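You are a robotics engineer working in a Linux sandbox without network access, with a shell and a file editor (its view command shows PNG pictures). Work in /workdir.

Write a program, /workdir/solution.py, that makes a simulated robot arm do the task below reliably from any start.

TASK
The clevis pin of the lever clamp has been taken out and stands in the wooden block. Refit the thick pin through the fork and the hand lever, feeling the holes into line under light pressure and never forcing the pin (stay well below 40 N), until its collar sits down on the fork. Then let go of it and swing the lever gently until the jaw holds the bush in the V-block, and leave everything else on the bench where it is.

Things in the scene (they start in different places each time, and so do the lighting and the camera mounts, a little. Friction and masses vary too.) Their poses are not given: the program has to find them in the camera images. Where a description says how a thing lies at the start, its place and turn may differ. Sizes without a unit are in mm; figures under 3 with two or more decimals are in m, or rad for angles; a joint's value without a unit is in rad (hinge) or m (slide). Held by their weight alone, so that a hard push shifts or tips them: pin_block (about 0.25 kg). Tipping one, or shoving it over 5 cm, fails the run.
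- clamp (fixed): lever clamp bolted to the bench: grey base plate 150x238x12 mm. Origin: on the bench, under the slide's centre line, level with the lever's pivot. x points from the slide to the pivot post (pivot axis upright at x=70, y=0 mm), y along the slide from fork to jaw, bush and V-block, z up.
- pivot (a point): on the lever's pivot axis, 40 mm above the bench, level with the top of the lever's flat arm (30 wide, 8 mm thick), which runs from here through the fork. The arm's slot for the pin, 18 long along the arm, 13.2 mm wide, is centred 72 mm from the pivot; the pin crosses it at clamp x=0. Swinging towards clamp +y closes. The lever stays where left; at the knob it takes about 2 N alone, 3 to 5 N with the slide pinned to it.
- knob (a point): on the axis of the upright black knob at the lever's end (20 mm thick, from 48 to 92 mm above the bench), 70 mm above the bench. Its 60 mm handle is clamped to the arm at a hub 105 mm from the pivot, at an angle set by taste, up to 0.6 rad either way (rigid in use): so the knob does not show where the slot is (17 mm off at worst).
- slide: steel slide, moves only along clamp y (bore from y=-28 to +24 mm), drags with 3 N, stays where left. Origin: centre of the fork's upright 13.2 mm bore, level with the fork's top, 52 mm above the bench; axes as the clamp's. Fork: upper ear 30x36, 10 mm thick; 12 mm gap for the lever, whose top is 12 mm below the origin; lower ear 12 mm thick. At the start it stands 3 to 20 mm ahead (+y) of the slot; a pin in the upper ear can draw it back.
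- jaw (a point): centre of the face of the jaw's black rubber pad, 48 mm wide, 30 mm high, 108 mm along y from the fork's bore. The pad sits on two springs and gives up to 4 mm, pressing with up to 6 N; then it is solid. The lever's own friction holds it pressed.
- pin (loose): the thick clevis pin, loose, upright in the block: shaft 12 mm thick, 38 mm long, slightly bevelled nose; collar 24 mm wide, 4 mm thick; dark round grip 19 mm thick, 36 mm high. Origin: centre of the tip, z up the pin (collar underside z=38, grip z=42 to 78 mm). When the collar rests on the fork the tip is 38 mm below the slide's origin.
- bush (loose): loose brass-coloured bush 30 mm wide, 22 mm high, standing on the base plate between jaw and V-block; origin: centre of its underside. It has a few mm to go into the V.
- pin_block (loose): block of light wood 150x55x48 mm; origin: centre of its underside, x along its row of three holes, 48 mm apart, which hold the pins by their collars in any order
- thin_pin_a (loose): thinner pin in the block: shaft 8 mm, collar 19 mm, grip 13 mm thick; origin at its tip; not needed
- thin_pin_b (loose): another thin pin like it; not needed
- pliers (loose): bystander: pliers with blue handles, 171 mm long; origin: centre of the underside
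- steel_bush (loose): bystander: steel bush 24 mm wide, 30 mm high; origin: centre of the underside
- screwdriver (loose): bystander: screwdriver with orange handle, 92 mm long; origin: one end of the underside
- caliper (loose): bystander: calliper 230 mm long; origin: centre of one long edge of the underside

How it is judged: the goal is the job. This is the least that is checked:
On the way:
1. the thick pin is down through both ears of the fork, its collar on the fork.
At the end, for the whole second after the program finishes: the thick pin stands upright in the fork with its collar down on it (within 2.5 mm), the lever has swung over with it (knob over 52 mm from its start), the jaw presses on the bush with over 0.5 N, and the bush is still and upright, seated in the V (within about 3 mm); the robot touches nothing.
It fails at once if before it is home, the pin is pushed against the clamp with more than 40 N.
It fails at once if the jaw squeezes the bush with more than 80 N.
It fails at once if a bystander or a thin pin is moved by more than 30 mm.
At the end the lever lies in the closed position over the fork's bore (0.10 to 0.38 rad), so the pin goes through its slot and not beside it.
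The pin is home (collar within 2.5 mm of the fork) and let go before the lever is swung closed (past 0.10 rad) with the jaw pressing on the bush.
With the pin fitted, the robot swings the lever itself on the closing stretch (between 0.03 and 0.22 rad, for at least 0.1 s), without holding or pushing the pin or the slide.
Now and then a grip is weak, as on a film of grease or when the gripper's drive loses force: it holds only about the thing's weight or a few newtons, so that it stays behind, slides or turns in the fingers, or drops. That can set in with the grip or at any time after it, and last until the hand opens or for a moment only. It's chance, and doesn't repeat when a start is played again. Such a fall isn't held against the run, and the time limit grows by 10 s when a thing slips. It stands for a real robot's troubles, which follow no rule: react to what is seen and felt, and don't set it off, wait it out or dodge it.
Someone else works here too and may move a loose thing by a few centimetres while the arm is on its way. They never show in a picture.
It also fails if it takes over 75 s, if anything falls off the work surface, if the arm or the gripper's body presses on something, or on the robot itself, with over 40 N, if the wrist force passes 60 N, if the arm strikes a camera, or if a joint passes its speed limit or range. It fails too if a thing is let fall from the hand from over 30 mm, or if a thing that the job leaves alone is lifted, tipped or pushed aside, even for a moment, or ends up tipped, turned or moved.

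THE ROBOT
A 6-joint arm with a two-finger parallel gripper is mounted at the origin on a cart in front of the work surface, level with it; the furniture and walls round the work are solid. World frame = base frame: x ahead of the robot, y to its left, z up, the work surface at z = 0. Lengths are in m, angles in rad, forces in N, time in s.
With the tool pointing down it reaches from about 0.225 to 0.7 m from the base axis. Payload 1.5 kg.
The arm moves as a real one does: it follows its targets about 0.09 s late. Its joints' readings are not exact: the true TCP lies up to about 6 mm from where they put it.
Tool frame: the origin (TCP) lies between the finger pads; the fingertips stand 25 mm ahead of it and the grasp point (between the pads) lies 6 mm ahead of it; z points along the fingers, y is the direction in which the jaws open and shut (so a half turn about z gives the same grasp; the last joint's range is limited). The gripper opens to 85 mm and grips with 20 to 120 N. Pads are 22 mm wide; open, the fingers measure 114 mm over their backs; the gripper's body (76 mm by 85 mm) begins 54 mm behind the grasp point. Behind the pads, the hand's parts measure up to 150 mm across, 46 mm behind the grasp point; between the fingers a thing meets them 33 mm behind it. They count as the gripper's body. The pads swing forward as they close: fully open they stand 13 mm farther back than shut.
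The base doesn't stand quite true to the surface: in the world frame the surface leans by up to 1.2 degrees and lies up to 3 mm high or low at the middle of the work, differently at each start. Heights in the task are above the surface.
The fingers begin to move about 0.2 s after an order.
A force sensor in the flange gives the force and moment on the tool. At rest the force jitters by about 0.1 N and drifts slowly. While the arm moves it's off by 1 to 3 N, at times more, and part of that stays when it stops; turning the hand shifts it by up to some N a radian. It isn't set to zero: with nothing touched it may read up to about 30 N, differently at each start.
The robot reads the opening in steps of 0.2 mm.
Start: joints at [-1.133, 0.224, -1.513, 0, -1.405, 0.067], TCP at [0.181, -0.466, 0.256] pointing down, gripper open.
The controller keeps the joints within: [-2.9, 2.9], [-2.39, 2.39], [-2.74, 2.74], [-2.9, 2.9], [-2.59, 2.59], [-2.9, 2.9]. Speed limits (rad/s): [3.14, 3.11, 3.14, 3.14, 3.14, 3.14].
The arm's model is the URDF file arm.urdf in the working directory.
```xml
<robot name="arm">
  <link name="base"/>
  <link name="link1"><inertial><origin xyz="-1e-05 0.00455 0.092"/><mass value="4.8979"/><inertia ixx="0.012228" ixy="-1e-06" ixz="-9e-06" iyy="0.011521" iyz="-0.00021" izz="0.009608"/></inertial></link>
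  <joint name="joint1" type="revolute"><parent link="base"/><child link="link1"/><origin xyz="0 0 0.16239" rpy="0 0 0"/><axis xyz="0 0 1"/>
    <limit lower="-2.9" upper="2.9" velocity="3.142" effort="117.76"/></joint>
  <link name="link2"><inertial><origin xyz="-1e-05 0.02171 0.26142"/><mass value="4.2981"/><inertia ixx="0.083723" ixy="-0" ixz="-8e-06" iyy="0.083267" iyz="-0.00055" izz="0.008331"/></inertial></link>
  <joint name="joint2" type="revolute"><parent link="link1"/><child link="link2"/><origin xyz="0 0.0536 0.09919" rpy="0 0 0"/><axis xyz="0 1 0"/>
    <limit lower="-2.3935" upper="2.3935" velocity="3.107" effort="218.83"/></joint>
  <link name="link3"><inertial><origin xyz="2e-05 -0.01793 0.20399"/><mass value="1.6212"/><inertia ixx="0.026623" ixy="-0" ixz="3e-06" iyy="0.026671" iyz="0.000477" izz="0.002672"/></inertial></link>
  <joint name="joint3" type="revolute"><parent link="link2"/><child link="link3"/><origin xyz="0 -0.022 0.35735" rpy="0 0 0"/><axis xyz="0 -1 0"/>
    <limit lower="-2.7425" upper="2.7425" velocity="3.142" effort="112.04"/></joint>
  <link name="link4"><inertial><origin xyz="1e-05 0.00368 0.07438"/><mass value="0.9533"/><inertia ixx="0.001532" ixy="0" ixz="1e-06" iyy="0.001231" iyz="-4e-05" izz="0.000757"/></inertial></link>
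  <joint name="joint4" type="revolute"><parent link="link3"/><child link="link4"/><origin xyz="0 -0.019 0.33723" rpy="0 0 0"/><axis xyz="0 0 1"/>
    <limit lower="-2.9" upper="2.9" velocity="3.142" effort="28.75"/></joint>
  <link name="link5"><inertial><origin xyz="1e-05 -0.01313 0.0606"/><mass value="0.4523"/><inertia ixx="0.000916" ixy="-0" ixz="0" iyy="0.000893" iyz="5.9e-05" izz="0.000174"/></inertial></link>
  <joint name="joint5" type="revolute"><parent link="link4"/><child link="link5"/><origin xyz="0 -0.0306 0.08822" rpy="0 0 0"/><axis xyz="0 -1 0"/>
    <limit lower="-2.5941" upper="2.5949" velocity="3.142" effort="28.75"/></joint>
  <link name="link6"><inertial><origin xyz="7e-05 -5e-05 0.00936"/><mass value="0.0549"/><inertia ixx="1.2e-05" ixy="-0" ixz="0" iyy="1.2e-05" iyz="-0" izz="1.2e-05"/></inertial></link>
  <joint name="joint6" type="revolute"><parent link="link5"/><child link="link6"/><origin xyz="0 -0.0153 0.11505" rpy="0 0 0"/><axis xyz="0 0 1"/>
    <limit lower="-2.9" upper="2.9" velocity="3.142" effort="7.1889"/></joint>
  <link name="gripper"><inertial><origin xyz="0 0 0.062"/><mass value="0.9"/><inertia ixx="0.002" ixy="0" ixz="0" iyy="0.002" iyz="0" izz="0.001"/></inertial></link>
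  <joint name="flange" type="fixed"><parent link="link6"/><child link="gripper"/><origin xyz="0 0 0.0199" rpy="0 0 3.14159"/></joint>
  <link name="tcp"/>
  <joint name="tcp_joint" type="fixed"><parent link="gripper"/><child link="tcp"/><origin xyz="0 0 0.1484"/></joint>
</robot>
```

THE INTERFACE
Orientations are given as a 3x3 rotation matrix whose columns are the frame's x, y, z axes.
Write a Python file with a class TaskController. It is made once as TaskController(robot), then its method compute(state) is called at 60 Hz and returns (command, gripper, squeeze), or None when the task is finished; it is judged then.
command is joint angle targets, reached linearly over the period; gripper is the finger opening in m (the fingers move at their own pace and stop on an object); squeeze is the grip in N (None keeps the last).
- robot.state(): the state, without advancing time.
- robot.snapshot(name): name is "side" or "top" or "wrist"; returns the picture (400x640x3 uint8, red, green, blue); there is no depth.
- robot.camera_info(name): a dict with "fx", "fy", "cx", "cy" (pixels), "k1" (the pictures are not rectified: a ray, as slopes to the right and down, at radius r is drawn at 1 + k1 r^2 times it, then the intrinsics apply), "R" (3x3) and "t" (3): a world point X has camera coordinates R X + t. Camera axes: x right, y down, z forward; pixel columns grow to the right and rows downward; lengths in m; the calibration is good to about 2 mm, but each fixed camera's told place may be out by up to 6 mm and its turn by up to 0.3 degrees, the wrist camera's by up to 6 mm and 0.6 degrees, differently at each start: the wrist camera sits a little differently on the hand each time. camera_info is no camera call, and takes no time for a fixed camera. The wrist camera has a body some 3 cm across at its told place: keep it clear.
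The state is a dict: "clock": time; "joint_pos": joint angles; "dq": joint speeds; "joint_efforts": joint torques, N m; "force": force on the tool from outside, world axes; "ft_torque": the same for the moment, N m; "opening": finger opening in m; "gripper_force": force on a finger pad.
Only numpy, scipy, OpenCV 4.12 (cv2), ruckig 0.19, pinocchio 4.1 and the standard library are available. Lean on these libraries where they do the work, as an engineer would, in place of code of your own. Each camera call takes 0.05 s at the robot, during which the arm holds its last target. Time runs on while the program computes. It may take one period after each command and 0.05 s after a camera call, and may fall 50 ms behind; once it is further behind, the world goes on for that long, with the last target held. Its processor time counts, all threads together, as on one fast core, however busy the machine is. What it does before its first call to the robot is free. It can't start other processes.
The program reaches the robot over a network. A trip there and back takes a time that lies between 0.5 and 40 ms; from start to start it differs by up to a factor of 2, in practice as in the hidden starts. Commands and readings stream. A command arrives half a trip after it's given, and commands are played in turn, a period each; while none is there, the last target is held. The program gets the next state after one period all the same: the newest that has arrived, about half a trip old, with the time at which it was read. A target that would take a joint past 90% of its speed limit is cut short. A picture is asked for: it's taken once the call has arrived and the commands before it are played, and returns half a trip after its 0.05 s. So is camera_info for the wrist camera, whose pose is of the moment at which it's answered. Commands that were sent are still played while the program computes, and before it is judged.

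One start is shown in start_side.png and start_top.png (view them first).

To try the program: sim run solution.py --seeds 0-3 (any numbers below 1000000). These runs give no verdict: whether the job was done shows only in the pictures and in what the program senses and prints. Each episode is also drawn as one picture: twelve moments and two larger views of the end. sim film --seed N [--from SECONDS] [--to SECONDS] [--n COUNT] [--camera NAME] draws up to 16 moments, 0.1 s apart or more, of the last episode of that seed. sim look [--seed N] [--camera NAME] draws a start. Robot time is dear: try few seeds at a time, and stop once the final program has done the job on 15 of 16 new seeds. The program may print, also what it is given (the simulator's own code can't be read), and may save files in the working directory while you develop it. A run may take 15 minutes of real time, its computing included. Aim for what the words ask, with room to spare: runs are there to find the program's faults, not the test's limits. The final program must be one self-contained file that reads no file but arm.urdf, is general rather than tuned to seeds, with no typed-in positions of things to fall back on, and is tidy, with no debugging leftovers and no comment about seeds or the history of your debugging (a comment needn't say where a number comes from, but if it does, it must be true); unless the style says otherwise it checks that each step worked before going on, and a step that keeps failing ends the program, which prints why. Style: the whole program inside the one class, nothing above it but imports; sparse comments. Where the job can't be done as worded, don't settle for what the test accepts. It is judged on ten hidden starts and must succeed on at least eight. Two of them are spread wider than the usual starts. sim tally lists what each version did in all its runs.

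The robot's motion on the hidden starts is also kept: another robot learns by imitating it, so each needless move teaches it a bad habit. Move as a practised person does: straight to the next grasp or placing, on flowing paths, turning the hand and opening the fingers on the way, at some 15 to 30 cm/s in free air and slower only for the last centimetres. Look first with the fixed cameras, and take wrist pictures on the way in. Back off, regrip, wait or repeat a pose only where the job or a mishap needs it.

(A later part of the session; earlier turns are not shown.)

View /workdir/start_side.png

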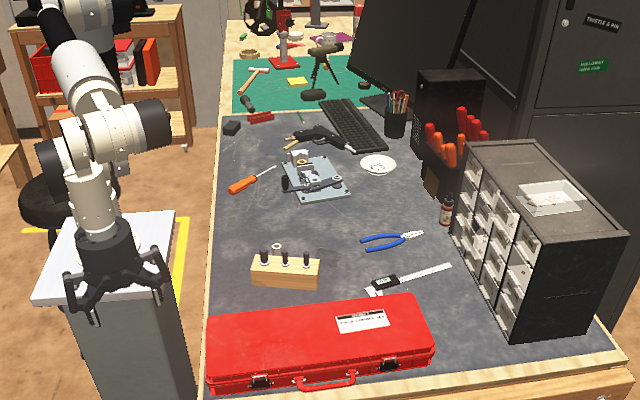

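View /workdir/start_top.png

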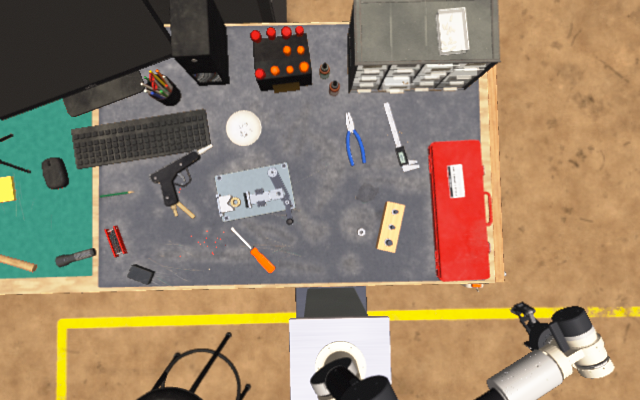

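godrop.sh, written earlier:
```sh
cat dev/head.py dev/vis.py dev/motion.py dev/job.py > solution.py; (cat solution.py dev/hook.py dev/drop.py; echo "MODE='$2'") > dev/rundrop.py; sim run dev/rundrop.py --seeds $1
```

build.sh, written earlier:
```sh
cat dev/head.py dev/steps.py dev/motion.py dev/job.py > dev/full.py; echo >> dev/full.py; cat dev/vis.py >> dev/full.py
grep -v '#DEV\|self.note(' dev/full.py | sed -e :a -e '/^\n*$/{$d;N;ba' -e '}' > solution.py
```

```bash
cd /workdir && cat dev/head.py dev/steps.py dev/job.py
```

```bash
cd /workdir && cat dev/motion.py dev/vis.py; cat dev/show.py dev/godrop.sh dev/build.sh; ls data | tail -20; sim tally
```

```text
from collections import Counter
from itertools import product
from types import SimpleNamespace

import cv2
import numpy as np
import pinocchio as pin
import ruckig
from scipy.interpolate import CubicHermiteSpline


class TaskController:
    """Refits the clevis pin of a lever clamp and closes the clamp on its bush."""

    DT = 1 / 60
    EXPOSURE = 0.05
    STICTION = np.array([3.2, 3.5, 4.0, 3.7, 3.7, 1.4]) * 1e-3   # joint friction over servo stiffness
    INERTIA = np.array([2.0, 2.3, 1.7, 0.5, 0.5, 0.0]) * 1e-3    # joint inertia over servo stiffness

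    PIVOT = 0.070
    FORK_TOP, LEVER_TOP, HOME = 0.052, 0.040, 0.014              # heights of the pin's tip
    SEAT = 0.1365            # clamp y of the bush in the V
    CLOSED = 0.265           # lever angle at which the jaw's pad turns solid

    OPEN, SQUEEZE = 0.038, 60.0
    GRIP_HEIGHT = 0.070      # of the TCP above the pin's tip
    CARRY_HEIGHT = 0.105     # of the pin's tip above the bench
    LEAN = 0.45              # of the hand when it picks up a lying pin
    DOWN = np.diag([1.0, -1.0, -1.0, 1.0])
    LYING = np.array([[0, 0, 1, -0.04], [0, -1, 0, 0], [1, 0, 0, 0], [0, 0, 0, 1.0]])

    LIGHT, WOOD, YELLOW = np.ones(3) / 3, np.array([0.5, 0.0, -0.5]), np.array([0.0, 1.0, -1.0])
    BLOCK_PATTERN = [(-75, 75, -27, 27, 1), (-57, -39, -9, 9, 0), (-9, 9, -9, 9, 0), (39, 57, -9, 9, 0)]
    CLAMP_PATTERN = [(-75, 75, -119, 119, 1), (-62, 40, -98, -68, -0.2), (34, 62, -83, -55, 2),
                     (-37, -7, -92, 20, 2.2), (-49, -33, -29, -3, -0.2), (-11, 5, -29, -3, -0.2),
                     (-46, 2, 26, 33, -0.5), (-46, 2, 75, 112, 2.5)]
    PLATE_CENTRE = np.array([0.022, 0.069])

    def __init__(self, robot):
        cv2.setNumThreads(1)
        self.robot = robot
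        self.model = pin.buildModelFromUrdf("arm.urdf")
        self.data = self.model.createData()
        self.tcp = self.model.getFrameId("tcp")
        self.planner = ruckig.Ruckig(6, self.DT)
        self.plan, self.output = ruckig.InputParameter(6), ruckig.OutputParameter(6)
        self.plan.synchronization = ruckig.Synchronization.Phase
        self.plan.max_jerk = [10.0] * 3 + [50.0] * 3
        self.rate, self.sliding, self.absorbed, self.lead = np.zeros((4, 6))
        self.bias, self.readings = np.zeros(3), []
        self.sense(robot.state())
        self.tare()
        self.q, self.rest, self.opening = np.array(self.state["joint_pos"]), self.hand, self.OPEN
        self.plan.current_position = self.coordinates(self.hand)

        self.cameras, self.mount, self.overview = {}, None, None
        self.clamp = self.slide = self.lever = self.handle = self.knob = None
        self.block = self.hole = self.stored = self.lying = self.held = None
        self.sideways = self.lifted = False
        self.script = self.job()

    def compute(self, state):
        self.sense(state)
        try:
            next(self.script)
        except StopIteration:
            return None
        except RuntimeError as reason:
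            print("Stopped:", reason)
            return None
        return self.q + self.lead, self.opening, self.SQUEEZE

    # ------------------------------------------- the job; each step gives the next

    def job(self):
        self.survey()
        self.calibrate()
        step, tries = self.take_from_block, Counter()
        while step:
            print("STEP", step.__name__, self.state["clock"])  #DEV
            tries[step] += 1
            if tries[step] > 4:
                raise RuntimeError(f"step '{step.__name__}' keeps failing")
            step = yield from step()

    def take_from_block(self):
        yield from self.open_fingers()
        yield from self.rise(0.13)
        yield from self.travel(self.block @ self.pose(-0.045, 0, 0.185) @ self.DOWN)
        if not self.see_block(search=True):
            return self.find_fallen if self.lifted else self.take_from_block
        yield from self.travel(self.stored @ self.pose(z=self.GRIP_HEIGHT + 0.045) @ self.DOWN)
        if not self.see_block(search=False):
            return self.take_from_block
        self.tare()
        around = self.stored @ self.pose(z=self.GRIP_HEIGHT) @ self.DOWN
        if not ((yield from self.move(around, 0.15, limit=9, accel=0.7)) and (yield from self.grasp(self.stored))):
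            return self.take_from_block
        if self.slide is None:
            self.clamp[2, 3] = self.block[2, 3]
        if not (yield from self.move(around @ self.pose(z=0.008 - self.CARRY_HEIGHT), 0.2, 0.04, accel=0.7)):
            return self.after_mishap()
        return self.carry

    def carry(self):
        y = -0.015 if self.slide is None else self.slide
        if not ((yield from self.move(self.over(-0.003, y, self.CARRY_HEIGHT), blend=0.035))
                and (yield from self.move(self.over(-0.003, y, self.FORK_TOP + 0.038)))):
            return self.after_mishap()
        if not self.see_pin_and_clamp():
            return self.carry
        return self.insert if (yield from self.enter()) else self.after_mishap()

    def insert(self):
        if not (yield from self.seat()):
            return self.after_mishap()
        print(f"Pin home at {self.state['clock']:.1f} s")
        yield from self.open_fingers()
        return self.swing

    def swing(self):
        """Push the knob round with the inside of a finger until the jaw is solid."""
        radius, angle = self.knob_polar()
        middle = angle - self.lever + 0.05

        # The hand keeps its heading, so that the force sensor keeps its zero; the knob rolls along the pad.
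        def at_knob(turned, height):
            knob = self.pose(self.PIVOT - radius * np.cos(turned), radius * np.sin(turned), height, -middle)
            return self.clamp @ knob @ self.pose(0.010 * (middle - turned), 0.004) @ self.DOWN

        yield from self.rise(0.132)
        yield from self.travel(at_knob(angle, 0.132))
        if not self.see_clamp(self.picture("wrist"), self.fitted_pin(), knob=True):
            return self.swing
        radius, angle = self.knob_polar()
        offset = angle - self.lever + 0.008 / radius
        if not (yield from self.move(at_knob(angle, 0.087), 0.15, 0.001, limit=10, accel=0.8)):
            return self.swing
        self.tare()
        speed = 0.0
        while angle - offset < self.CLOSED + 0.15:
            here = at_knob(angle, 0.087)[:3, 3]
            tangent = (at_knob(angle + 0.001, 0.087)[:3, 3] - here) / (0.001 * radius)
            if -self.force @ tangent > 11:
                break
            speed = min(speed + 0.3 * self.DT, np.clip(2.5 * radius * (self.CLOSED + offset - angle), 0.012, 0.09))
            yield from self.glide(speed * tangent + 5 * (here - self.plan.current_position[:3]))
            angle += speed * self.DT / radius
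        print("swung", self.state["clock"], angle - offset, self.force)  #DEV
        self.lever = min(angle - offset - 0.015, self.CLOSED)
        self.slide = self.slot()
        yield from self.move(at_knob(angle - 0.04, 0.090), 0.1, 0.003, limit=40, accel=0.8)
        yield from self.travel(at_knob(angle - 0.055, 0.15), 0.2)
        return None if self.bush_is_held() else self.swing

    # ---------------------------------------------------------- steps after a mishap

    def after_mishap(self):
        if not self.pin_lost():
            return self.back_off
        print(f"The pin slipped out at {self.state['clock']:.1f} s")
        if self.slide is not None and np.linalg.norm(self.tip()[:2] - (0, self.slide)) < 0.025:
            if self.tip()[2] < self.FORK_TOP - 0.004:
                self.slide = self.tip()[1]
            return self.take_from_fork
        if np.linalg.norm(self.hand[:2, 3] - self.stored[:2, 3]) < 0.09:
            return self.take_from_block
        return self.find_fallen

    def back_off(self):
        print(f"Unexpected touch at {self.state['clock']:.1f} s")
        yield from self.move(self.pose(z=0.03) @ self.planned(), 0.1, limit=45)
        if self.pin_lost():
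            return self.after_mishap()
        if self.sideways:
            return self.stand_in_fork
        self.see_held_pin(self.picture("wrist"))
        return self.carry

    def take_from_fork(self):
        yield from self.open_fingers()
        yield from self.rise(0.15)
        yield from self.travel(self.clamp @ self.pose(-0.015, self.slide, 0.165) @ self.DOWN)
        standing = self.see_pin_in_fork()
        if standing is None:
            return self.find_fallen
        if (np.linalg.inv(self.clamp) @ standing)[2, 3] < self.HOME + 0.0025:
            return self.swing
        around = standing @ self.pose(z=self.GRIP_HEIGHT + 0.001) @ self.DOWN
        yield from self.travel(around @ self.pose(z=-0.04), 0.2, 0.008)
        if not ((yield from self.move(around, 0.1, limit=8, accel=0.7)) and (yield from self.grasp(standing))):
            return self.take_from_fork
        self.see_pin_and_clamp()
        yield from self.move(self.over(0, self.slide, self.tip()[2] + 0.003), 0.03, spin=0.3)
        yield from self.wait(0.15)
        self.bias[2] += self.force[2]
        return self.insert

    def find_fallen(self):
        """Clear the top camera's view, then look with the wrist camera at whatever is new."""
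        yield from self.open_fingers()
        yield from self.rise(0.17)
        yield from self.travel(self.rest)
        for spot in self.new_things()[:3]:
            yield from self.travel(self.pose(spot[0] - 0.06, spot[1], self.block[2, 3] + 0.15) @ self.DOWN)
            if self.spot_lying_pin(spot):
                return self.take_fallen
        print("No fallen pin to be seen; trying the block")
        return self.take_from_block

    def take_fallen(self):
        """Pick the lying pin up leaning, so that it can be turned upright; without room for that, move it first."""
        lean = self.LEAN if self.has_room(self.across(self.LEAN)) else 0.0
        if not self.has_room(self.across(lean)):
            raise RuntimeError("the dropped pin lies where the hand cannot get at it")
        yield from self.travel(self.across(lean) @ self.pose(z=-0.115), 0.25)
        if not self.see_lying_pin():
            return self.find_fallen
        around = self.across(lean)
        yield from self.travel(around @ self.pose(z=-0.055), 0.15, 0.01)
        if not ((yield from self.move(around @ self.pose(z=-0.015), 0.04, 0.003, limit=6))
                and (yield from self.move(around, 0.015, limit=4))):
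            yield from self.move(self.pose(z=0.002) @ self.hand, 0.02, limit=45)
        if not (yield from self.grasp(self.lying @ self.LYING)):
            return self.find_fallen
        if not (yield from self.rise(0.16, blend=0.0)):
            return self.after_mishap()
        self.see_held_pin(self.picture("wrist"))
        return self.stand_in_fork if lean else self.lay_on_plate

    def lay_on_plate(self):
        """Put the pin down on the bare part of the base plate, where there is room to lean the hand."""
        lying = self.clamp @ self.pose(0.074, 0.115, 0.024, -np.pi / 2) @ self.pitch(0.07)
        goal = lying @ self.LYING @ self.pose(yaw=np.pi) @ np.linalg.inv(self.held)
        if not (yield from self.move(self.pose(z=0.11) @ goal, 0.25, 0.02)):
            return self.after_mishap()
        if (yield from self.move(self.pose(z=0.012) @ goal, 0.15, 0.003, limit=8)):
            yield from self.move(self.pose(z=-0.008) @ goal, 0.012, limit=4)
        spot = self.apply(self.hand @ self.held, (0, 0, 0.04))[:2]
        yield from self.open_fingers()
        yield from self.rise(0.11)
        above = self.pose(*spot, self.block[2, 3] + 0.15, self.heading(lying))
        yield from self.travel(above @ self.pose(-0.06) @ self.DOWN)
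        return self.take_fallen if self.spot_lying_pin(spot) else self.find_fallen

    def stand_in_fork(self):
        """Turn the pin upright and stand it in the upper ear, to be gripped afresh from above."""
        if self.slide is None:
            if not (yield from self.move(self.clamp @ self.pose(-0.03, -0.015, 0.17) @ self.DOWN, 0.25)):
                return self.after_mishap()
            view = self.picture("wrist")
            if not self.see_clamp(view, view.hand @ self.held):
                return self.stand_in_fork
        if not ((yield from self.move(self.over(-0.075, self.slide + 0.09, 0.13), 0.2, 0.02))
                and (yield from self.move(self.over(-0.075, self.slide + 0.09, 0.07), 0.15))):
            return self.after_mishap()
        yield from self.wait(0.15)
        view = self.picture("wrist")
        if not self.see_clamp(view, view.hand @ self.held, search=True):
            return self.stand_in_fork
        if not ((yield from self.move(self.over(0, self.slide, 0.07), 0.15, 0.008)) and (yield from self.enter())):
            return self.after_mishap()
        yield from self.open_fingers()
        yield from self.travel(self.planned() @ self.pose(0.01, 0, -0.05), 0.15, 0.015)
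        return self.take_from_fork

    # ----------------------------------------------------------------- looking

    def picture(self, name):
        before = self.robot.state()
        image = self.robot.snapshot(name).astype(np.float32)
        after = self.robot.state()
        if name not in self.cameras:
            self.cameras[name] = self.robot.camera_info(name)
        info = self.cameras[name]
        grey = cv2.GaussianBlur(cv2.cvtColor(image, cv2.COLOR_RGB2GRAY), (0, 0), 1.3)
        view = SimpleNamespace(
            image=image, opening=after["opening"], clear=np.zeros(grey.shape, np.uint8),
            slopes=np.dstack([cv2.Sobel(grey, -1, 1, 0, scale=1 / 8), cv2.Sobel(grey, -1, 0, 1, scale=1 / 8)]),
            k1=info["k1"], focal=np.array([info["fx"], info["fy"]]), centre=np.array([info["cx"], info["cy"]]),
            from_world=pin.SE3(np.array(info["R"]), np.array(info["t"])).homogeneous)
        view.clear[4:-4, 4:-4] = 1
        if name == "wrist":
            span = max(after["clock"] - before["clock"], self.EXPOSURE)
            path = CubicHermiteSpline([-span, 0], *([before[key], after[key]] for key in ("joint_pos", "dq")))
            view.hand = self.forward(path(-self.EXPOSURE))
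            if self.mount is None:
                self.mount = view.from_world @ view.hand
            view.from_world = self.mount @ np.linalg.inv(view.hand)
            self.mask_gripper(view)
        return view

    def pad_frames(self, opening):
        ahead = 0.025 - 0.0572 + np.sqrt(0.0575 ** 2 - (opening / 2 - 0.0055) ** 2)
        return [self.pose(0, side * opening / 2, ahead) for side in (1, -1)]

    def mask_gripper(self, view):
        for side, pad in zip((1, -1), self.pad_frames(view.opening)):
            shape = np.array([(11, -1, 2), (11, 14, 2), (11, 20, -33), (11, 44, -36), (11, 110, -80),
                              (-30, -1, -40), (-12, -1, 2)]) * (1e-3, side * 1e-3, 1e-3)
            cv2.fillPoly(view.clear, [self.pixels(view, self.apply(self.mount @ pad, shape)).astype(np.int32)], 0)
< truncated lines 302-408 >
...o_pin[:3, 3])] for e, T in zip(parts, now)]
            return [self.in_sight(view, e, T) for e, T in zip(parts, now)]

        x = np.r_[np.zeros(6), (-0.01, -0.25, 0) if first else (self.slide, self.lever, self.handle)]
        if first or search:
            span = np.linspace(-0.024, 0.024, 25)
            offsets = {0: span, 1: span, 2: [-0.005, 0, 0.005], 5: [-0.015, 0, 0.015]}
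            x = self.sweep(view, visible(x)[:1], frames, x, offsets)
            x, _ = self.fit(view, visible(x)[:1], frames, x, [0.004] * 3 + [0.015] * 3 + [1e-3] * 3, (5, 2))
        spans = (np.arange(-0.02, 0.035, 0.0005) if first else np.arange(-0.005, 0.005, 0.0005),
                 np.arange(-0.3, 0.3, 0.004), np.arange(-0.5, 0.5, 0.01))
        for k, part in enumerate(visible(x)[1:], 1):
            x = self.sweep(view, [part], lambda x: frames(x)[k:], x, {5 + k: spans[k - 1]})
        bodies = visible(x)
        sigma = [0.002] * 3 + [0.002 if knob else 0.008] * 3 + [0.002, 0.03, 0.06]
        x, shares = self.fit(view, bodies, frames, x, sigma, (4, 2, 2))
        self.note("clamp", view, bodies, frames(x), x, shares)
        if min(shares) < 0.4:
            return False
        self.clamp = self.clamp @ self.nudge(x)
        self.slide, self.lever, self.handle = x[6:]
        if first:
            seen = self.apply(np.linalg.inv(self.clamp_frames(np.eye(4), *x[6:])[2]), self.knob)
            self.handle = np.arctan2(seen[1], -seen[0] - 0.105)
        return True

    def see_pin_and_clamp(self):
        view = self.picture("wrist")
        self.see_held_pin(view)
        return self.see_clamp(view, view.hand @ self.held)

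    def see_pin_in_fork(self):
        """The pose of a pin that stands free in the fork's bore, or None."""
        view = self.picture("wrist")
        if not self.see_clamp(view, self.clamp @ self.pose(0, self.slide, self.LEVER_TOP)):
            return None
        ear = self.clamp @ self.pose(0, self.slide, 0.047)
        place = lambda x: ear @ self.nudge([x[3], x[4], 0, x[1], x[2], 0]) @ self.pose(z=x[0] - 0.047)
        frames = lambda x: [view.from_world @ place(x)]
        leans, found = np.linspace(-0.27, 0.27, 28), []
        for z in (self.HOME, 0.030, self.LEVER_TOP):
            x = np.r_[z, np.zeros(4)]
            for offsets in ({1: leans, 2: leans}, {1: leans / 6, 2: leans / 6}):
                bodies = [self.grip_edges(self.eye(frames(x)[0]))]
                x = self.sweep(view, bodies, frames, x, offsets)
            x, (share,) = self.fit(view, bodies, frames, x, [0.001, 0.03, 0.03, 0.0005, 0.0005], (3, 2))
            self.note("fork", view, bodies, frames(x), x, share)
            if np.hypot(x[1], x[2]) < (0.3 if z == self.LEVER_TOP else 0.09):
                found.append((share, z, place(x)))
        share, _, pose = max(found, key=lambda f: f[:2], default=(0, 0, None))
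        return pose if share > 0.55 else None

    def spot_lying_pin(self, spot):
        """Search the wrist picture for the pin's outline round that spot, at any heading and height."""
        view = self.picture("wrist")
        half = [(2, 11.6), (-2, 11.6), (-2, 5.6), (-40, 5.6)]
        steel = self.outline(half + [(x, -y) for x, y in half[::-1]] + half[:1], 0, self.LIGHT)
        grip = self.outline([(8, -9.3), (38, -9.3), (38, 9.3), (8, 9.3)], 0, self.LIGHT)
        bodies = [steel, grip, self.inverted(grip)]
        frames = lambda x: [view.from_world @ self.pose(*x)] * 3
        span, found = np.linspace(-0.024, 0.024, 31), []
        for height, yaw in product((0.012, 0.042), np.radians(range(-180, 180, 5))):
            x = np.r_[spot, self.block[2, 3] + height, yaw]
            found.append(self.best_offset(view, bodies, frames, x, {0: span, 1: span}))
        fits = [self.fit(view, bodies, frames, x, [0.002, 0.002, 0.01, 0.05], (3, 2, 2))
                for _, x in sorted(found, key=lambda f: -f[0])[:5]]
        x, shares = max(fits, key=lambda f: sum(f[1]))
        self.note("spot", view, bodies, frames(x), x, shares)
        self.lying = self.pose(*x) @ self.pitch(0.06)
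        return sum(shares) > 0.9

    def see_lying_pin(self):
        """Refine the frame of a lying pin (origin in its collar, x towards its head). False if it is not seen."""
        view = self.picture("wrist")
        place = lambda x: self.lying @ self.nudge([*x[:3], 0, *x[3:]])
        frames = lambda x: [view.from_world @ place(x) @ self.LYING] * 2
        edges = lambda x: [self.in_sight(view, e, frames(x)[0]) for e in self.whole_pin_edges(self.eye(frames(x)[0]))]
        x = np.zeros(5)
        offsets = {1: np.linspace(-0.003, 0.003, 5), 2: np.linspace(-0.014, 0.014, 15),
                   3: np.linspace(-0.4, 0.2, 9), 4: np.linspace(-0.1, 0.1, 7)}
        x = self.sweep(view, edges(x), frames, x, offsets)
        bodies = edges(x)
        sigma = [0.001, 0.002, 0.004, 0.06, 0.05]
        x, shares = self.fit(view, bodies, frames, x, sigma, (4, 2, 2), x * (0, 1, 1, 0.5, 1))
        self.note("lying", view, bodies, frames(x), x, shares)
        self.lying = place(x)
        return shares[0] + 2 * shares[1] > 1.0

    def new_things(self):
        """Where the top camera shows something that was not there at the start, largest first."""
        low, high, step = np.array([0.24, -0.40]), np.array([0.72, 0.45]), 0.003
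        views = self.overview, self.picture("top")
        before, after = (self.plan_view(v, self.LIGHT, 0.012, low, high, step) for v in views)
        wood = np.any([self.plan_view(v, self.YELLOW, 0.012, low, high, step) > 40 for v in views], axis=0)
        changed = np.abs(after * np.median(before) / np.median(after) - before) > 18
        changed &= cv2.morphologyEx(wood.astype(np.uint8), cv2.MORPH_CLOSE, np.ones((11, 11))) == 0
        changed = cv2.morphologyEx(changed.astype(np.uint8), cv2.MORPH_OPEN, np.ones((2, 2)), anchor=(0, 0))
        changed = cv2.morphologyEx(changed, cv2.MORPH_CLOSE, np.ones((5, 5)))
        _, _, stats, centres = cv2.connectedComponentsWithStats(changed)
        return [low + step * centres[k, ::-1] for k in np.argsort(-stats[:, 4])[1:] if stats[k, 4] > 15]

    def bush_is_held(self):
        """Whether the bush is seen in the V with the jaw's pad pressed in against it."""
        view = self.picture("wrist")
        if not self.see_clamp(view, self.fitted_pin()):
            return False
        origin = view.from_world @ self.clamp @ self.pose(y=self.SEAT)
        rings = [np.vstack([self.arc(14.9, 34, self.WOOD), self.arc(8, 34, -self.WOOD)])]
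        frames = lambda x: [origin @ self.pose(*x)]
        x, (share,) = self.fit(view, rings, frames, np.zeros(2), [0.004] * 2, (8, 3, 2))
        self.note("bush", view, rings, frames(x), x, share)
        off, pressed = np.hypot(*x), self.slide + 0.108 - (self.SEAT + x[1] - 0.015)
        held = share > 0.3 and off < 0.003 and pressed > 0.0015
        print(f"{'Done' if held else 'Not closed'}: lever at {self.lever:.2f} rad, "
              f"bush {off * 1000:.1f} mm from its seat, pad pressed in {pressed * 1000:.1f} mm")
        return held

    # ---------------------------------------------------------------- gripping

    def pin_lost(self):
        return self.held is not None and self.state["opening"] < 0.014

    def tip(self):
        """The held pin's tip in the clamp's frame."""
        return (np.linalg.inv(self.clamp) @ self.hand @ self.held)[:3, 3]

    def open_fingers(self):
        self.held, self.opening = None, self.OPEN
        deadline = self.state["clock"] + 1.0
        while self.state["opening"] < 0.026 and self.state["clock"] < deadline:
            yield from self.wait(self.DT)

    def grasp(self, pin_pose):
        """Close on the grip of the pin at pin_pose, again if the hold feels weak. True if it is held."""
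        for _ in range(3):
            self.opening, openings = 0.0, []
            while len(openings) < 60:
                yield from self.wait(self.DT)
                openings.append(self.state["opening"])
                if len(openings) > 4 and openings[-1] < 0.022 and np.ptp(openings[-4:]) < 0.0003:
                    break
            if not 0.015 < self.state["opening"] < 0.022:
                return False
            if self.state["gripper_force"] > self.SQUEEZE / 3:
                seen = np.linalg.inv(self.hand) @ pin_pose
                centre = self.apply(seen, (0, 0, 0.058)) * (1, 0, 1)
                lean = np.arctan2(-seen[0, 2], -seen[2, 2])
                self.held = self.pose(*centre) @ self.pitch(lean) @ self.DOWN @ self.pose(z=-0.058)
                self.sideways, self.lifted = abs(lean) > 0.6, True
                return True
            yield from self.open_fingers()
        return False

    def over(self, x, y, z):
        """The hand pose that puts the pin upright with its tip there in the clamp's frame."""
        return self.clamp @ self.pose(x, y, z, -1.3 if self.sideways else 0) @ np.linalg.inv(self.held)

    def across(self, lean):
        """The hand pose that holds the lying pin's grip at the fingertips, leaning towards its head."""
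        grip = self.apply(self.lying, (0.021, 0, 0))
        azimuth = np.arctan2(grip[1], grip[0])
        turn = (self.heading(self.lying) - azimuth + np.pi) % (2 * np.pi) - np.pi
        ahead = 0.0185 + 0.0045 * np.sin(lean)
        heading = azimuth + np.clip(turn, -2.65, 2.65)
        return self.pose(*grip, heading) @ self.pitch(lean) @ self.pose(z=ahead) @ self.DOWN

    def has_room(self, hand):
        """Whether the gripper's body and the wrist camera stay clear of the clamp and the block."""
        grid = lambda *axes: np.array(list(product(*axes))) / 1000
        tall = [self.apply(self.block, grid(np.linspace(-75, 75, 9), (-28, 0, 28), [48])),
                self.apply(self.block, grid((-54, -42, -6, 6, 42, 54), (-6, 6), [88])),
                self.apply(self.clamp, grid((-35, 0, 25), (-40, -15, 10, 145, 180), [53])),
                self.apply(self.clamp, grid((-30, 30), (85, 100, 115), [46])),
                self.apply(self.clamp, self.knob * (1, 1, 0) + grid((-10, 10), (-10, 10), (60, 92)))]
        x, y, z = self.apply(np.linalg.inv(hand), np.vstack(tall)).T
        body = (np.abs(x) < 0.043) & (np.abs(y) < 0.048) & (z < -0.043)
        links = (np.abs(x) < 0.022) & (np.abs(y) < np.clip(0.025 - z, 0.034, 0.07)) & (z < 0.02)
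        camera = (np.abs(x - 0.06) < 0.04) & (np.abs(y) < 0.03) & (z < -0.09)
        return not np.any(body | links | camera)

    # ------------------------------------------------------ feeling the pin in

    def feel(self, down, push, along=None):
        """One period of lowering the pin with at most push N, giving way sideways unless drawing along y."""
        R = self.clamp[:3, :3]
        force = R.T @ self.force
        velocity = np.clip(0.0007 * (force - np.clip(force, -1, 1)), -0.004, 0.004)
        if along is not None:
            velocity[1] = along * np.clip((14 + np.sign(along) * force[1]) / 5, 0, 1)
        velocity[2] = -down * np.clip(1.3 * (1 - force[2] / push), 0, 1) + 0.001 * np.clip(force[2] - push - 8, 0, 8)
        yield from self.glide(R @ velocity)

    def lower(self, floor, speed, push=6.0):
        """Lower the tip to floor. False if something holds it up first."""
        pressed = 0.0
        deadline = self.state["clock"] + 2 + 3 * abs(self.tip()[2] - floor) / speed
        while self.tip()[2] > floor:
            pressed = pressed + self.DT if self.force[2] > 0.75 * push else 0.0
            if pressed > 0.15 or self.pin_lost() or self.state["clock"] > deadline:
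                yield from self.halt()
                return False
            yield from self.feel(speed, push)
        return True

    def line_up(self):
        """Draw the slide along with the pin until the pin, pressing lightly on the lever, sinks into its slot."""
        way = 1 if self.slot() > self.slide + 0.001 else -1
        left = lambda: way * (self.slot() - self.tip()[1])
        deadline = self.state["clock"] + 6
        while self.tip()[2] > self.LEVER_TOP - 0.003:
            if left() < -0.003 or self.pin_lost() or self.state["clock"] > deadline:
                yield from self.halt()
                return False
            height = self.tip()[2] - self.LEVER_TOP
            if left() > 0.0035:
                down, along = np.clip(4 * (height - 0.002), 0, 0.02), min(0.03, 3 * left() - 0.003)
            elif self.force[2] > 2.0:
                down, along = 0.007, 0.005
            else:
                down, along = 0.008, np.clip(2 * left(), 0, 0.002)
            yield from self.feel(down, 4.0, way * along)
        return True

    def enter(self):
        """Get the tip into the upper ear, searching round it after landing on the rim. False if the pin is lost."""
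        ring = [(0.0018 * np.cos(a), 0.0018 * np.sin(a)) for a in np.radians([0, 120, 240, 60, 180, 300])]
        floor = self.LEVER_TOP - 0.003 if self.sideways else self.FORK_TOP - 0.005
        for dx, dy in [(0, 0), (0, 0), *ring]:
            clear = yield from self.move(self.over(0, self.slide, self.FORK_TOP + 0.008), 0.12,
                                         limit=10 + np.linalg.norm(self.force), accel=0.7)
            if self.pin_lost():
                return False
            if not self.sideways:
                self.see_pin_and_clamp()
            if clear and self.tip()[2] > self.FORK_TOP + 0.002:
                self.tare()
                yield from self.move(self.over(dx, self.slide + dy, self.FORK_TOP + 0.001), 0.025, 0.002, limit=8)
                inside = yield from self.lower(floor, 0.014)
                if inside or (self.sideways and self.tip()[2] < self.FORK_TOP - 0.004):
                    return True
                print("rim", self.state["clock"], self.tip(), self.force)  #DEV
        raise RuntimeError("the pin does not find the fork's bore")

    def seat(self):
        """From the upper ear down until the collar is felt and seen on the fork. False if the pin is lost."""
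        for _ in range(5):
            going = self.tip()[2] < self.LEVER_TOP - 0.003 or (yield from self.line_up())
            for floor, speed, push in ((0.028, 0.015, 8), (self.HOME + 0.005, 0.018, 7), (self.HOME - 0.008, 0.008, 6)):
                going = going and (yield from self.lower(floor, speed, push))
            yield from self.halt()
            self.slide = self.tip()[1]
            print("stop", self.state["clock"], self.tip(), self.force)  #DEV
            if self.pin_lost():
                return False
            self.see_pin_and_clamp()
            if not going and self.tip()[2] < self.HOME + 0.0035:
                return True
            if self.tip()[2] < self.FORK_TOP - 0.006:
                yield from self.move(self.over(0, self.slide, self.tip()[2] + 0.003), 0.02, limit=40)
            elif not (yield from self.enter()):
                return False
        raise RuntimeError("the pin will not go through the fork under light pressure")
```

```text
    # ------------------------------------------------------------------ motion

    def forward(self, q):
        pin.framesForwardKinematics(self.model, self.data, np.asarray(q))
        return self.data.oMf[self.tcp].homogeneous

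    def coordinates(self, hand):
        """A hand pose as x, y, z, heading and lean about world x and y."""
        axis = np.cross([0, 0, -1], hand[:3, 2])
        lean = axis / (np.linalg.norm(axis) + 1e-12) * np.arccos(min(1.0, -hand[2, 2]))
        return np.r_[hand[:3, 3], self.heading(pin.exp3(-lean) @ hand[:3, :3]), lean[:2]]

    def hand_at(self, c):
        return self.nudge([*c[:3], c[4], c[5], 0]) @ self.pose(yaw=c[3]) @ self.DOWN

    def inverse(self, goal, q):
        for _ in range(3):
            hand = self.forward(q)
            error = np.r_[goal[:3, 3] - hand[:3, 3], pin.log3(goal[:3, :3] @ hand[:3, :3].T)]
            J = pin.computeFrameJacobian(self.model, self.data, q, self.tcp, pin.LOCAL_WORLD_ALIGNED)
            q = q + np.clip(J.T @ np.linalg.solve(J @ J.T + 1e-5 * np.eye(6), error), -0.3, 0.3)
        return q

    def sense(self, state):
        self.state = state
        self.hand = self.forward(state["joint_pos"])
        self.readings = self.readings[-5:] + [np.array(state["force"])]
        self.force = np.mean(self.readings[-2:], axis=0) - self.bias

    def tare(self):
        self.bias, self.force = np.mean(self.readings, axis=0), np.zeros(3)

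    def advance(self):
        """One period along the plan; True once it has arrived."""
        result = self.planner.update(self.plan, self.output)
        self.output.pass_to_input(self.plan)
        q = self.inverse(self.hand_at(self.output.new_position), self.q)
        if np.any(np.abs(q) > self.model.upperPositionLimit - 0.03) or np.abs(q - self.q).max() > 2.8 * self.DT:
            raise RuntimeError("the path leaves the arm's range")
        self.feed_forward((q - self.q) / self.DT)
        self.q = q
        return result == ruckig.Result.Finished

    def feed_forward(self, rate):
        """Lead each joint by its friction and inertia, less what the servo's integrator has taken over.

        That integrator works only while the arm is slow and touches nothing.
        """
        self.sliding += (np.sign(rate) - self.sliding) * np.minimum(1, np.abs(rate) * self.DT / 4e-4)
        friction = self.STICTION * self.sliding - self.absorbed
        if np.abs(rate).max() < 0.3 and np.linalg.norm(self.force) < 4.5:
            self.absorbed += 4 * self.DT * self.lead
        self.lead += 0.35 * (friction + self.INERTIA * (rate - self.rate) / self.DT - self.lead)
        self.rate = rate

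    def move(self, goal, speed=0.3, blend=0.0, limit=25.0, accel=1.2, spin=1.2):
        """Head for goal and hand over within blend of it. False if a force above limit or a lost pin stops it."""
        target = self.coordinates(goal)
        way = np.abs(target - self.plan.current_position)[:3]
        self.plan.control_interface = ruckig.ControlInterface.Position
        self.plan.target_position, self.plan.target_velocity = target, np.zeros(6)
        shares = np.maximum(way / (np.linalg.norm(way) + 1e-9), 0.4)
        self.plan.max_velocity = [*(speed * shares), spin, 0.6 * spin, 0.6 * spin]
        self.plan.max_acceleration = [accel] * 3 + [6.0] * 3
        while True:
            self.bias = self.bias + self.force * self.DT / 0.35   # the sensor's offset shifts as the hand turns
            arrived = self.advance()
            yield
            if np.linalg.norm(self.force) > limit or self.pin_lost():
                yield from self.halt()
                return False
            if arrived or np.linalg.norm((target - self.plan.current_position)[:3]) < blend:
                return True

    def glide(self, velocity):
        self.plan.control_interface = ruckig.ControlInterface.Velocity
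        self.plan.max_acceleration = [1.5] * 3 + [6.0] * 3
        self.plan.target_velocity = [*velocity, 0.0, 0.0, 0.0]
        reached = self.advance()
        yield
        return reached

    def halt(self):
        while not (yield from self.glide(np.zeros(3))):
            pass

    def wait(self, seconds):
        for _ in range(round(seconds / self.DT)):
            yield from self.glide(np.zeros(3))

    def planned(self):
        return self.hand_at(self.plan.current_position)

    def rise(self, height, blend=0.03):
        """Straight up until the TCP is that high above the bench."""
        goal = self.planned()
        if goal[2, 3] > self.block[2, 3] + height - blend:
            return True
        goal[2, 3] = self.block[2, 3] + height
        return (yield from self.move(goal, 0.25, blend, limit=40))

    def travel(self, goal, speed=0.3, blend=0.0):
        """A move through free air with an empty hand."""
        if not (yield from self.move(goal, speed, blend)):
            raise RuntimeError("the hand ran into something")

    # ---------------------------------------------------------------- geometry

    @staticmethod
    def pose(x=0.0, y=0.0, z=0.0, yaw=0.0):
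        c, s = np.cos(yaw), np.sin(yaw)
        return np.array([[c, -s, 0, x], [s, c, 0, y], [0, 0, 1, z], [0, 0, 0, 1.0]])

    @staticmethod
    def nudge(v):
        """Transform from a shift v[:3] and a rotation vector v[3:6]."""
        return pin.SE3(pin.exp3(np.array(v[3:6], float)), np.array(v[:3], float)).homogeneous

    def pitch(self, angle):
        return self.nudge([0, 0, 0, 0, angle, 0])

    @staticmethod
    def apply(T, points):
        return np.asarray(points) @ T[:3, :3].T + T[:3, 3]

    @staticmethod
    def heading(T):
        return np.arctan2(T[1, 0], T[0, 0])

    @staticmethod
    def eye(to_camera):
        return np.linalg.inv(to_camera)[:3, 3]

    # ------------------------------------------------------------- edge models
    # Made from sizes in mm. Each row is a point, the edge's direction and the
    # colour that is stronger on its left.

    @staticmethod
    def line(a, b, colour, step=3.0):
        a, b = np.array(a, float), np.array(b, float)
        length = np.linalg.norm(b - a)
        n = max(2, round(length / step))
        points = a + (np.arange(n)[:, None] + 0.5) / n * (b - a)
        return np.c_[points / 1000, np.tile(np.r_[(b - a) / length, colour], (n, 1))]

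    @staticmethod
    def inverted(edges):
        return edges * np.repeat([1, -1], [6, 3])

    def outline(self, corners, z, colour, step=3.0):
        return np.vstack([self.line((*a, z), (*b, z), colour, step) for a, b in zip(corners, corners[1:])])

    def rectangle(self, x0, x1, y0, y1, z, colour, step=3.0):
        return self.outline([(x0, y0), (x1, y0), (x1, y1), (x0, y1), (x0, y0)], z, colour, step)

    @staticmethod
    def arc(r, z, colour, start=0.0, span=2 * np.pi, at=(0, 0), step=2.0):
        n = max(2, round(r * span / step))
        a = start + (np.arange(n) + 0.5) / n * span
        c, s, one = np.cos(a), np.sin(a), np.ones(n)
        return np.c_[np.c_[at[0] + r * c, at[1] + r * s, z * one] / 1000, -s, c, 0 * one, np.outer(one, colour)]

    def cylinder(self, r, z0, z1, colour, eye):
        """Outline of an upright cylinder seen from eye: near foot, sides, far top."""
        towards = np.arctan2(eye[1], eye[0])
        half = np.arccos(min(0.999, r / 1000 / np.hypot(*eye[:2])))
        left, right = (r * np.array([np.cos(a), np.sin(a)]) for a in (towards + half, towards - half))
        return (self.arc(r, z0, colour, towards - half, 2 * half),
                np.vstack([self.line((*left, z0), (*left, z1), colour), self.line((*right, z1), (*right, z0), colour)]),
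                self.arc(r, z1, colour, towards + half, 2 * (np.pi - half)))

    @staticmethod
    def behind(points, eye, r, z0, z1):
        """Which points an upright cylinder at the origin hides from eye."""
        slope = (eye[:2] - points[:, :2]) / (eye[2] - points[:, 2:])
        nearest = -(points[:, :2] * slope).sum(1) / ((slope ** 2).sum(1) + 1e-9)
        rise = np.clip(nearest, np.maximum(z0 / 1000 - points[:, 2], 0), z1 / 1000 - points[:, 2])
        return (np.linalg.norm(points[:, :2] + slope * rise[:, None], axis=1) < r / 1000) & (rise >= 0)

    def behind_pin(self, points, eye):
        return np.any([self.behind(points, eye, r + 1.5, z0, z1)
                       for r, z0, z1 in ((6, 0, 38), (12, 38, 42), (9.5, 42, 78))], axis=0)

    def pad_edges(self, side):
        """One finger pad, from the middle of its face's leading edge."""
        light, back = -side * self.LIGHT, -37.5
        return np.vstack([
            self.line((11, side * 1.5, back + 1), (11, side * 1.5, -2), light, 2),
            self.line((11, side * 6.5, -13), (11, side * 6.5, back + 4), light, 2),
            self.line((11, side * 2.0, back), (11, side * 5.0, back), light, 0.4),
            self.line((9, 0, 0), (-10, 0, 0), light, 1.5),
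            self.line((-11, 0, -2), (-11, 0, -22), light, 2)])

    def block_edges(self):
        return self.rectangle(-75, 75, -27.5, 27.5, 48, self.WOOD, 4)

    def grip_edges(self, eye):
        return np.vstack(self.cylinder(9.25, 48.4, 75, -self.LIGHT, eye))

    def stored_pin_edges(self, eye):
        rim = np.vstack(self.cylinder(11.8, 38, 42, -self.WOOD, eye))
        return np.vstack([rim[~self.behind(rim[:, :3], eye, 10.5, 42, 78)], self.grip_edges(eye)])

    def held_pin_edges(self, eye):
        """What shows between the pads: collar and grip foot, then the ends, whose background varies."""
        front = np.vstack([self.arc(11.8, 42, self.LIGHT, -0.7, 1.4, step=1),
                           self.arc(9.25, 48.4, -self.LIGHT, -1, 2, step=1)])
        ends = [self.arc(9.25, 75, colour, np.pi - 0.9, 1.8, step=1.5) for colour in (self.LIGHT, -self.LIGHT)]
        return [front, np.vstack([*ends, self.cylinder(5.9, 4, 11, -self.LIGHT, eye)[1]])]

    def whole_pin_edges(self, eye):
        """A free pin seen from beyond its head: the steel parts, then the grip on a lighter or darker ground."""
        towards = np.arctan2(eye[1], eye[0])
        shaft = np.vstack([self.arc(4.9, 0, self.LIGHT, towards - 0.9, 1.8, step=1),
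                           self.cylinder(5.5, 2, 36, self.LIGHT, eye)[1]])
        steel = np.vstack([shaft[~self.behind(shaft[:, :3], eye, 13, 38, 42)],
                           self.cylinder(11, 38, 42, self.LIGHT, eye)[0]])
        grip = np.vstack([self.cylinder(9.35, 50, 74, self.LIGHT, eye)[1],
                          self.arc(7.5, 78, self.LIGHT, towards + 2.1, 2.1, step=1.5)])
        return [steel[~self.behind(steel[:, :3], eye, 10.5, 42, 78)], np.vstack([grip, self.inverted(grip)])]

    def clamp_edges(self, lever_eye, knob_eye):
        """Edges of the base, the slide, the lever and the knob, each in its own frame."""
        light, dark = self.LIGHT, -self.LIGHT
        base = [self.outline([(-52.4, 150), (-52.4, -49.5), (96.5, -49.5), (96.5, 187.6), (45, 187.6)], 10, light, 10),
                self.arc(3.95, 46, dark, at=(70, 0)),
                self.outline([(-24, 140.8), (-17, 140.8), (-2, 155.8)], 51.2, light),
                self.outline([(2, 155.8), (17, 140.8), (24, 140.8)], 51.2, light),
                self.rectangle(-27.8, -10.2, 39.7, 66.4, 32.6, dark),
                self.rectangle(10.2, 27.8, 39.7, 66.4, 32.6, dark)]
        slide = [self.outline([(-15, 20), (-15, -14), (15, -14), (15, 20)], 52, light, 2), self.arc(6.6, 50.9, dark)]
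        front, back = (32 if side * lever_eye[1] > 0.015 else 40 for side in (1, -1))
        lever = [self.line((-12, 15, front), (-48, 15, front), dark),
                 self.line((-54, -15, back), (-12, -15, back), dark),
                 self.arc(14.5, 41.2, light, np.pi - 1, 2),
                 self.arc(6.2, 52.9, light, at=(-105, 0)), self.arc(2.95, 52.9, dark, at=(-105, 0))]
        knob = self.cylinder(9.9, 56, 86.3, dark, knob_eye)[1:]
        return [np.vstack(part) for part in (base, slide, lever, knob)]

    def clamp_frames(self, base, slide, lever, handle):
        arm = base @ self.pose(self.PIVOT, yaw=-lever)
        return [base, base @ self.pose(y=slide), arm, arm @ self.pose(-0.105, yaw=-handle) @ self.pose(-0.06)]

    def slot(self):
        """Clamp y at which the lever's slot crosses the slide's path."""
        return self.PIVOT * np.tan(self.lever)

    def fitted_pin(self):
        return self.clamp @ self.pose(0, self.slide, self.HOME)

    def knob_polar(self):
        """The knob's distance from the pivot and its angle about it."""
        x, y = self.clamp_frames(np.eye(4), self.slide, self.lever, self.handle)[3][:2, 3]
        return np.hypot(self.PIVOT - x, y), np.arctan2(y, self.PIVOT - x)

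    # ------------------------------------------------------------------ vision

    @staticmethod
    def pixels(view, points):
        slope = points[..., :2] / points[..., 2:]
        slope = slope * (1 + view.k1 * (slope ** 2).sum(-1, keepdims=True))
        return slope * view.focal + view.centre

    @staticmethod
    def sample(image, uv):
        if uv.size == 0:
            return np.zeros((*uv.shape[:2], image.shape[2]), np.float32)
        return cv2.remap(image, uv.astype(np.float32), None, cv2.INTER_LINEAR, borderMode=cv2.BORDER_REPLICATE)

    def project(self, view, bodies, frames):
        """Pixel positions of edges; frames map each body to the camera."""
        return self.pixels(view, np.vstack([self.apply(T, e[:, :3]) for e, T in zip(bodies, frames)]))

    def draw(self, view, bodies, frames):
        """Pixel positions and left-hand normals of edges."""
        uv = self.project(view, bodies, frames)
        t = self.project(view, [e[:, :3] + 1e-4 * e[:, 3:6] for e in bodies], frames) - uv
        return uv, t[:, ::-1] * (1, -1) / (np.linalg.norm(t, axis=1, keepdims=True) + 1e-12)

    def in_sight(self, view, edges, frame):
        """The edges that lie in the picture and clear of the gripper."""
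        uv = np.rint(self.pixels(view, self.apply(frame, edges[:, :3]))).astype(int)
        u, v = np.clip(uv, 0, np.array(view.clear.shape[::-1]) - 1).T
        return edges[view.clear[v, u] > 0]

    def best_offset(self, view, bodies, frames, x, offsets):
        """Grid search over offsets {index: values} of x: the best edge score and the x that gives it."""
        uv, normal = self.draw(view, bodies, frames(x))
        colours = np.vstack(bodies)[:, 6:]
        grid = np.array(np.meshgrid(*offsets.values())).reshape(len(offsets), -1).T
        unit = np.eye(len(x))[list(offsets)]
        rates = [(self.project(view, bodies, frames(x + 1e-3 * e)) - uv).ravel() * 1e3 for e in unit]
        where = (np.c_[grid, np.ones(len(grid))].astype(np.float32)
                 @ np.array([*rates, uv.ravel()], np.float32)).reshape(len(grid), len(uv), 2)
        slopes = self.sample(view.slopes, where)
        weights = (normal * np.sign(colours.sum(1, keepdims=True))).astype(np.float32)
        response = slopes[..., 0] * weights[:, 0] + slopes[..., 1] * weights[:, 1]
        scores = np.clip(response, 0, 6).sum(1)
        return scores.max(), x + grid[scores.argmax()] @ unit

    def sweep(self, *search):
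        return self.best_offset(*search)[1]

    def fit(self, view, bodies, frames, x, sigma, reaches=(6, 3, 2), prior=None):
        """Robust fit of x to the picture's edges. Also gives each body's share of edges that match."""
        x, sigma = np.array(x, float), np.array(sigma, float)
        prior = x.copy() if prior is None else prior
        colours = np.vstack(bodies)[:, 6:]
        rows = np.arange(len(colours))
        for reach in reaches:
            uv, normal = self.draw(view, bodies, frames(x))
            steps = np.arange(-reach - 1, reach + 1.25, 0.5)
            across = self.sample(view.image, uv[:, None] + steps[:, None] * normal[:, None])
            profile = np.einsum("nkc,nc->nk", across, colours)
            rise = profile[:, 2:] - profile[:, :-2]
            best = (rise * (1 - 0.5 * (steps[1:-1] / (reach + 1)) ** 2))[:, 1:-1].argmax(1) + 1
            before, peak, after = (rise[rows, best + k] for k in (-1, 0, 1))
            between = 0.25 * (after - before) / np.maximum(2 * peak - before - after, 1e-6)
            error = steps[best + 1] + np.clip(between, -0.5, 0.5)
            trust = np.clip((peak - 3) / 12, 0, 1)
            J = np.array([((self.project(view, bodies, frames(x + 0.01 * e)) - uv) * normal).sum(1) * 100
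                          for e in np.diag(sigma)]).T
            move = np.zeros(len(x))
            for scale in np.geomspace(reach, max(0.4, reach / 5), 5):
                w = trust / (1 + ((error - J @ move) / scale) ** 2) ** 2 / 0.3 ** 2
                move = np.linalg.solve(J.T @ (w[:, None] * J) + np.eye(len(x)), J.T @ (w * error) + (prior - x) / sigma)
            x = x + move * sigma
        good = (np.abs(error - J @ move) < 1.0) & (trust > 0.2)
        return x, [part.sum() / max(len(part), 6) for part in np.split(good, np.cumsum([len(b) for b in bodies])[:-1])]

    def plan_view(self, view, colour, z, low, high, step):
        """One colour of the picture resampled on the plane at height z; rows run along world x."""
        x, y = np.meshgrid(np.arange(low[0], high[0], step), np.arange(low[1], high[1], step), indexing="ij")
        uv = self.pixels(view, self.apply(view.from_world, np.dstack([x, y, np.full_like(x, z)])))
        return self.sample(view.image, uv) @ colour.astype(np.float32)

    def match(self, view, colour, z, patches, low, high, yaws, step):
        """Best planar pose of a pattern of rectangles (x0, x1, y0, y1 in mm, shade), and its score."""
        corners = np.array(patches)[:, :4]
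        radius = np.hypot(np.abs(corners[:, :2]).max(), np.abs(corners[:, 2:]).max()) / 1000 + step
        half = int(radius / step) + 1
        low, high = np.array(low) - half * step, np.array(high) + half * step
        plan = cv2.GaussianBlur(self.plan_view(view, colour, z, low, high, step), (0, 0), 0.7)
        mid = round(half * step * 1000)
        pattern = np.zeros((2 * mid + 1,) * 2, np.float32)
        for x0, x1, y0, y1, shade in patches:
            pattern[mid + x0:mid + x1 + 1, mid + y0:mid + y1 + 1] = shade
        pattern = cv2.GaussianBlur(cv2.resize(pattern, (2 * half + 1,) * 2, interpolation=cv2.INTER_AREA), (0, 0), 0.7)
        found = []
        for yaw in yaws:
            turned = cv2.warpAffine(pattern, cv2.getRotationMatrix2D((half, half), np.degrees(yaw), 1), pattern.shape)
            _, score, _, (col, row) = cv2.minMaxLoc(cv2.matchTemplate(plan, turned, cv2.TM_CCOEFF_NORMED))
            found.append((score, *(low + (np.array([row, col]) + half) * step), yaw))
        score, x, y, yaw = max(found)
        return self.pose(x, y, 0, yaw), score

import sys,pickle,glob,cv2,numpy as np
sys.path.insert(0,'.')
from solution import TaskController as C
v=C.__new__(C)
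def load(k): return pickle.load(open(sorted(glob.glob(f'data/run_{k}*.pkl'))[-1],'rb'))
def show(D,i,z=2):
    view=D['views'][i];im=cv2.resize(view.image[:,:,::-1],None,fx=z,fy=z,interpolation=cv2.INTER_CUBIC)
    for tag,k,b,f in D['notes']:
        if k==i:
            for p in (v.draw(view,b,f)[0]+.5)*z-.5: cv2.circle(im,tuple(np.rint(p*16).astype(int).tolist()),8*z if z<3 else 16,(0,0,255),-1,cv2.LINE_AA,4)
    cv2.putText(im,f'{i} t={view.clock:.2f}',(5,20),0,.6,(0,255,255),1)
    return im
if __name__=='__main__':
    D=load(sys.argv[1])
    if len(sys.argv)>2: out=np.vstack([show(D,int(i)) for i in sys.argv[2:]])
    else:
        ims=[show(D,i,1) for i in range(len(D['views']))];ims+=[ims[0]*0]*(-len(ims)%3);out=np.vstack([np.hstack(ims[i:i+3]) for i in range(0,len(ims),3)])
    cv2.imwrite('/tmp/a.png',out)
def revive(D):
    for w in D['views']:
        w.image=w.image.astype('f4');g=cv2.GaussianBlur(cv2.cvtColor(w.image,cv2.COLOR_RGB2GRAY),(0,0),1.3);w.slopes=np.dstack([cv2.Sobel(g,-1,1,0,scale=1/8),cv2.Sobel(g,-1,0,1,scale=1/8)])
        if w.name=='wrist':
            for a in ('k1','focal','centre'): setattr(w,a,getattr(D['views'][1],a))
            w.clear[:]=0;w.clear[4:-4,4:-4]=1;v.mount=w.mount;v.mask_gripper(w)
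    D['old']=D['notes'];D['notes']=[]
    def note(tag,view,b,f,x,q):
        print(' ',tag,(np.array(x)*1e3).round(1),np.round(q,2));D['notes'].append((tag,[w is view for w in D['views']].index(True),b,f))
    v.note=note
def bury(D):
    for w in D['views']: w.image=w.image.astype('u1')
sh dev/build.sh; (cat dev/full.py dev/hook.py dev/drop.py; echo "MODE='$2'") > dev/rundrop.py; sim run dev/rundrop.py --seeds $1
cat dev/head.py dev/steps.py dev/motion.py dev/job.py > dev/full.py; echo >> dev/full.py; cat dev/vis.py >> dev/full.py
grep -v '#DEV\|self.note(' dev/full.py | sed -e :a -e '/^\n*$/{$d;N;ba' -e '}' > solution.py
run_012_2362.pkl
run_013_2479.pkl
run_014_2476.pkl
run_015_2477.pkl
run_016_2475.pkl
run_017_2798.pkl
run_018_2836.pkl
run_019_2861.pkl
run_020_2862.pkl
run_021_2900.pkl
run_022_3022.pkl
run_023_3049.pkl
run_024_3082.pkl
run_025_3110.pkl
run_026_3257.pkl
run_027_3287.pkl
run_028_3286.pkl
run_029_3415.pkl
run_030_3414.pkl
top
versions 1-5: 11 runs
version 6, dev/rundrop.py: 4 runs, on seeds 8-11; peak wrist force 8 N, highest fall 80 mm, largest shift of a thing to be left alone 0 mm
version 7, dev/rundrop.py: 4 runs, on seeds 8-11; peak wrist force 8 N, highest fall 97 mm, largest shift of a thing to be left alone 0 mm
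version 8, dev/rundrop.py: 2 runs, on seeds 9,11; peak wrist force 13 N, highest fall 72 mm, largest shift of a thing to be left alone 0 mm
version 9, dev/rundrop.py: 1 runs, on seeds 9; peak wrist force 12 N, highest fall 82 mm, largest shift of a thing to be left alone 0 mm
version 10, dev/rundrop.py: 1 runs, on seeds 12; peak wrist force 8 N, highest fall 9 mm, largest shift of a thing to be left alone 0 mm
version 11, dev/rundrop.py: 2 runs, on seeds 13-14; peak wrist force 28 N, highest fall 5 mm, largest shift of a thing to be left alone 0 mm
version 12, dev/rundrop.py: 1 runs, on seeds 15; peak wrist force 14 N, highest fall 2 mm, largest shift of a thing to be left alone 0 mm
version 13, dev/run.py: 2 runs, on seeds 20,38; peak wrist force 13 N, highest fall 0 mm, largest shift of a thing to be left alone 0 mm
version 14, dev/rundrop.py: 1 runs, on seeds 12; peak wrist force 12 N, highest fall 14 mm, largest shift of a thing to be left alone 0 mm
version 15, dev/rundrop.py: 1 runs, on seeds 16; peak wrist force 13 N, highest fall 0 mm, largest shift of a thing to be left alone 0 mm
version 16, dev/rundrop.py: 3 runs, on seeds 8,10-11; peak wrist force 29 N, highest fall 65 mm, largest shift of a thing to be left alone 0 mm
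version 17, dev/rundrop.py: 2 runs, on seeds 10-11; peak wrist force 13 N, highest fall 65 mm, largest shift of a thing to be left alone 0 mm
The program as it stands hasn't run.
```

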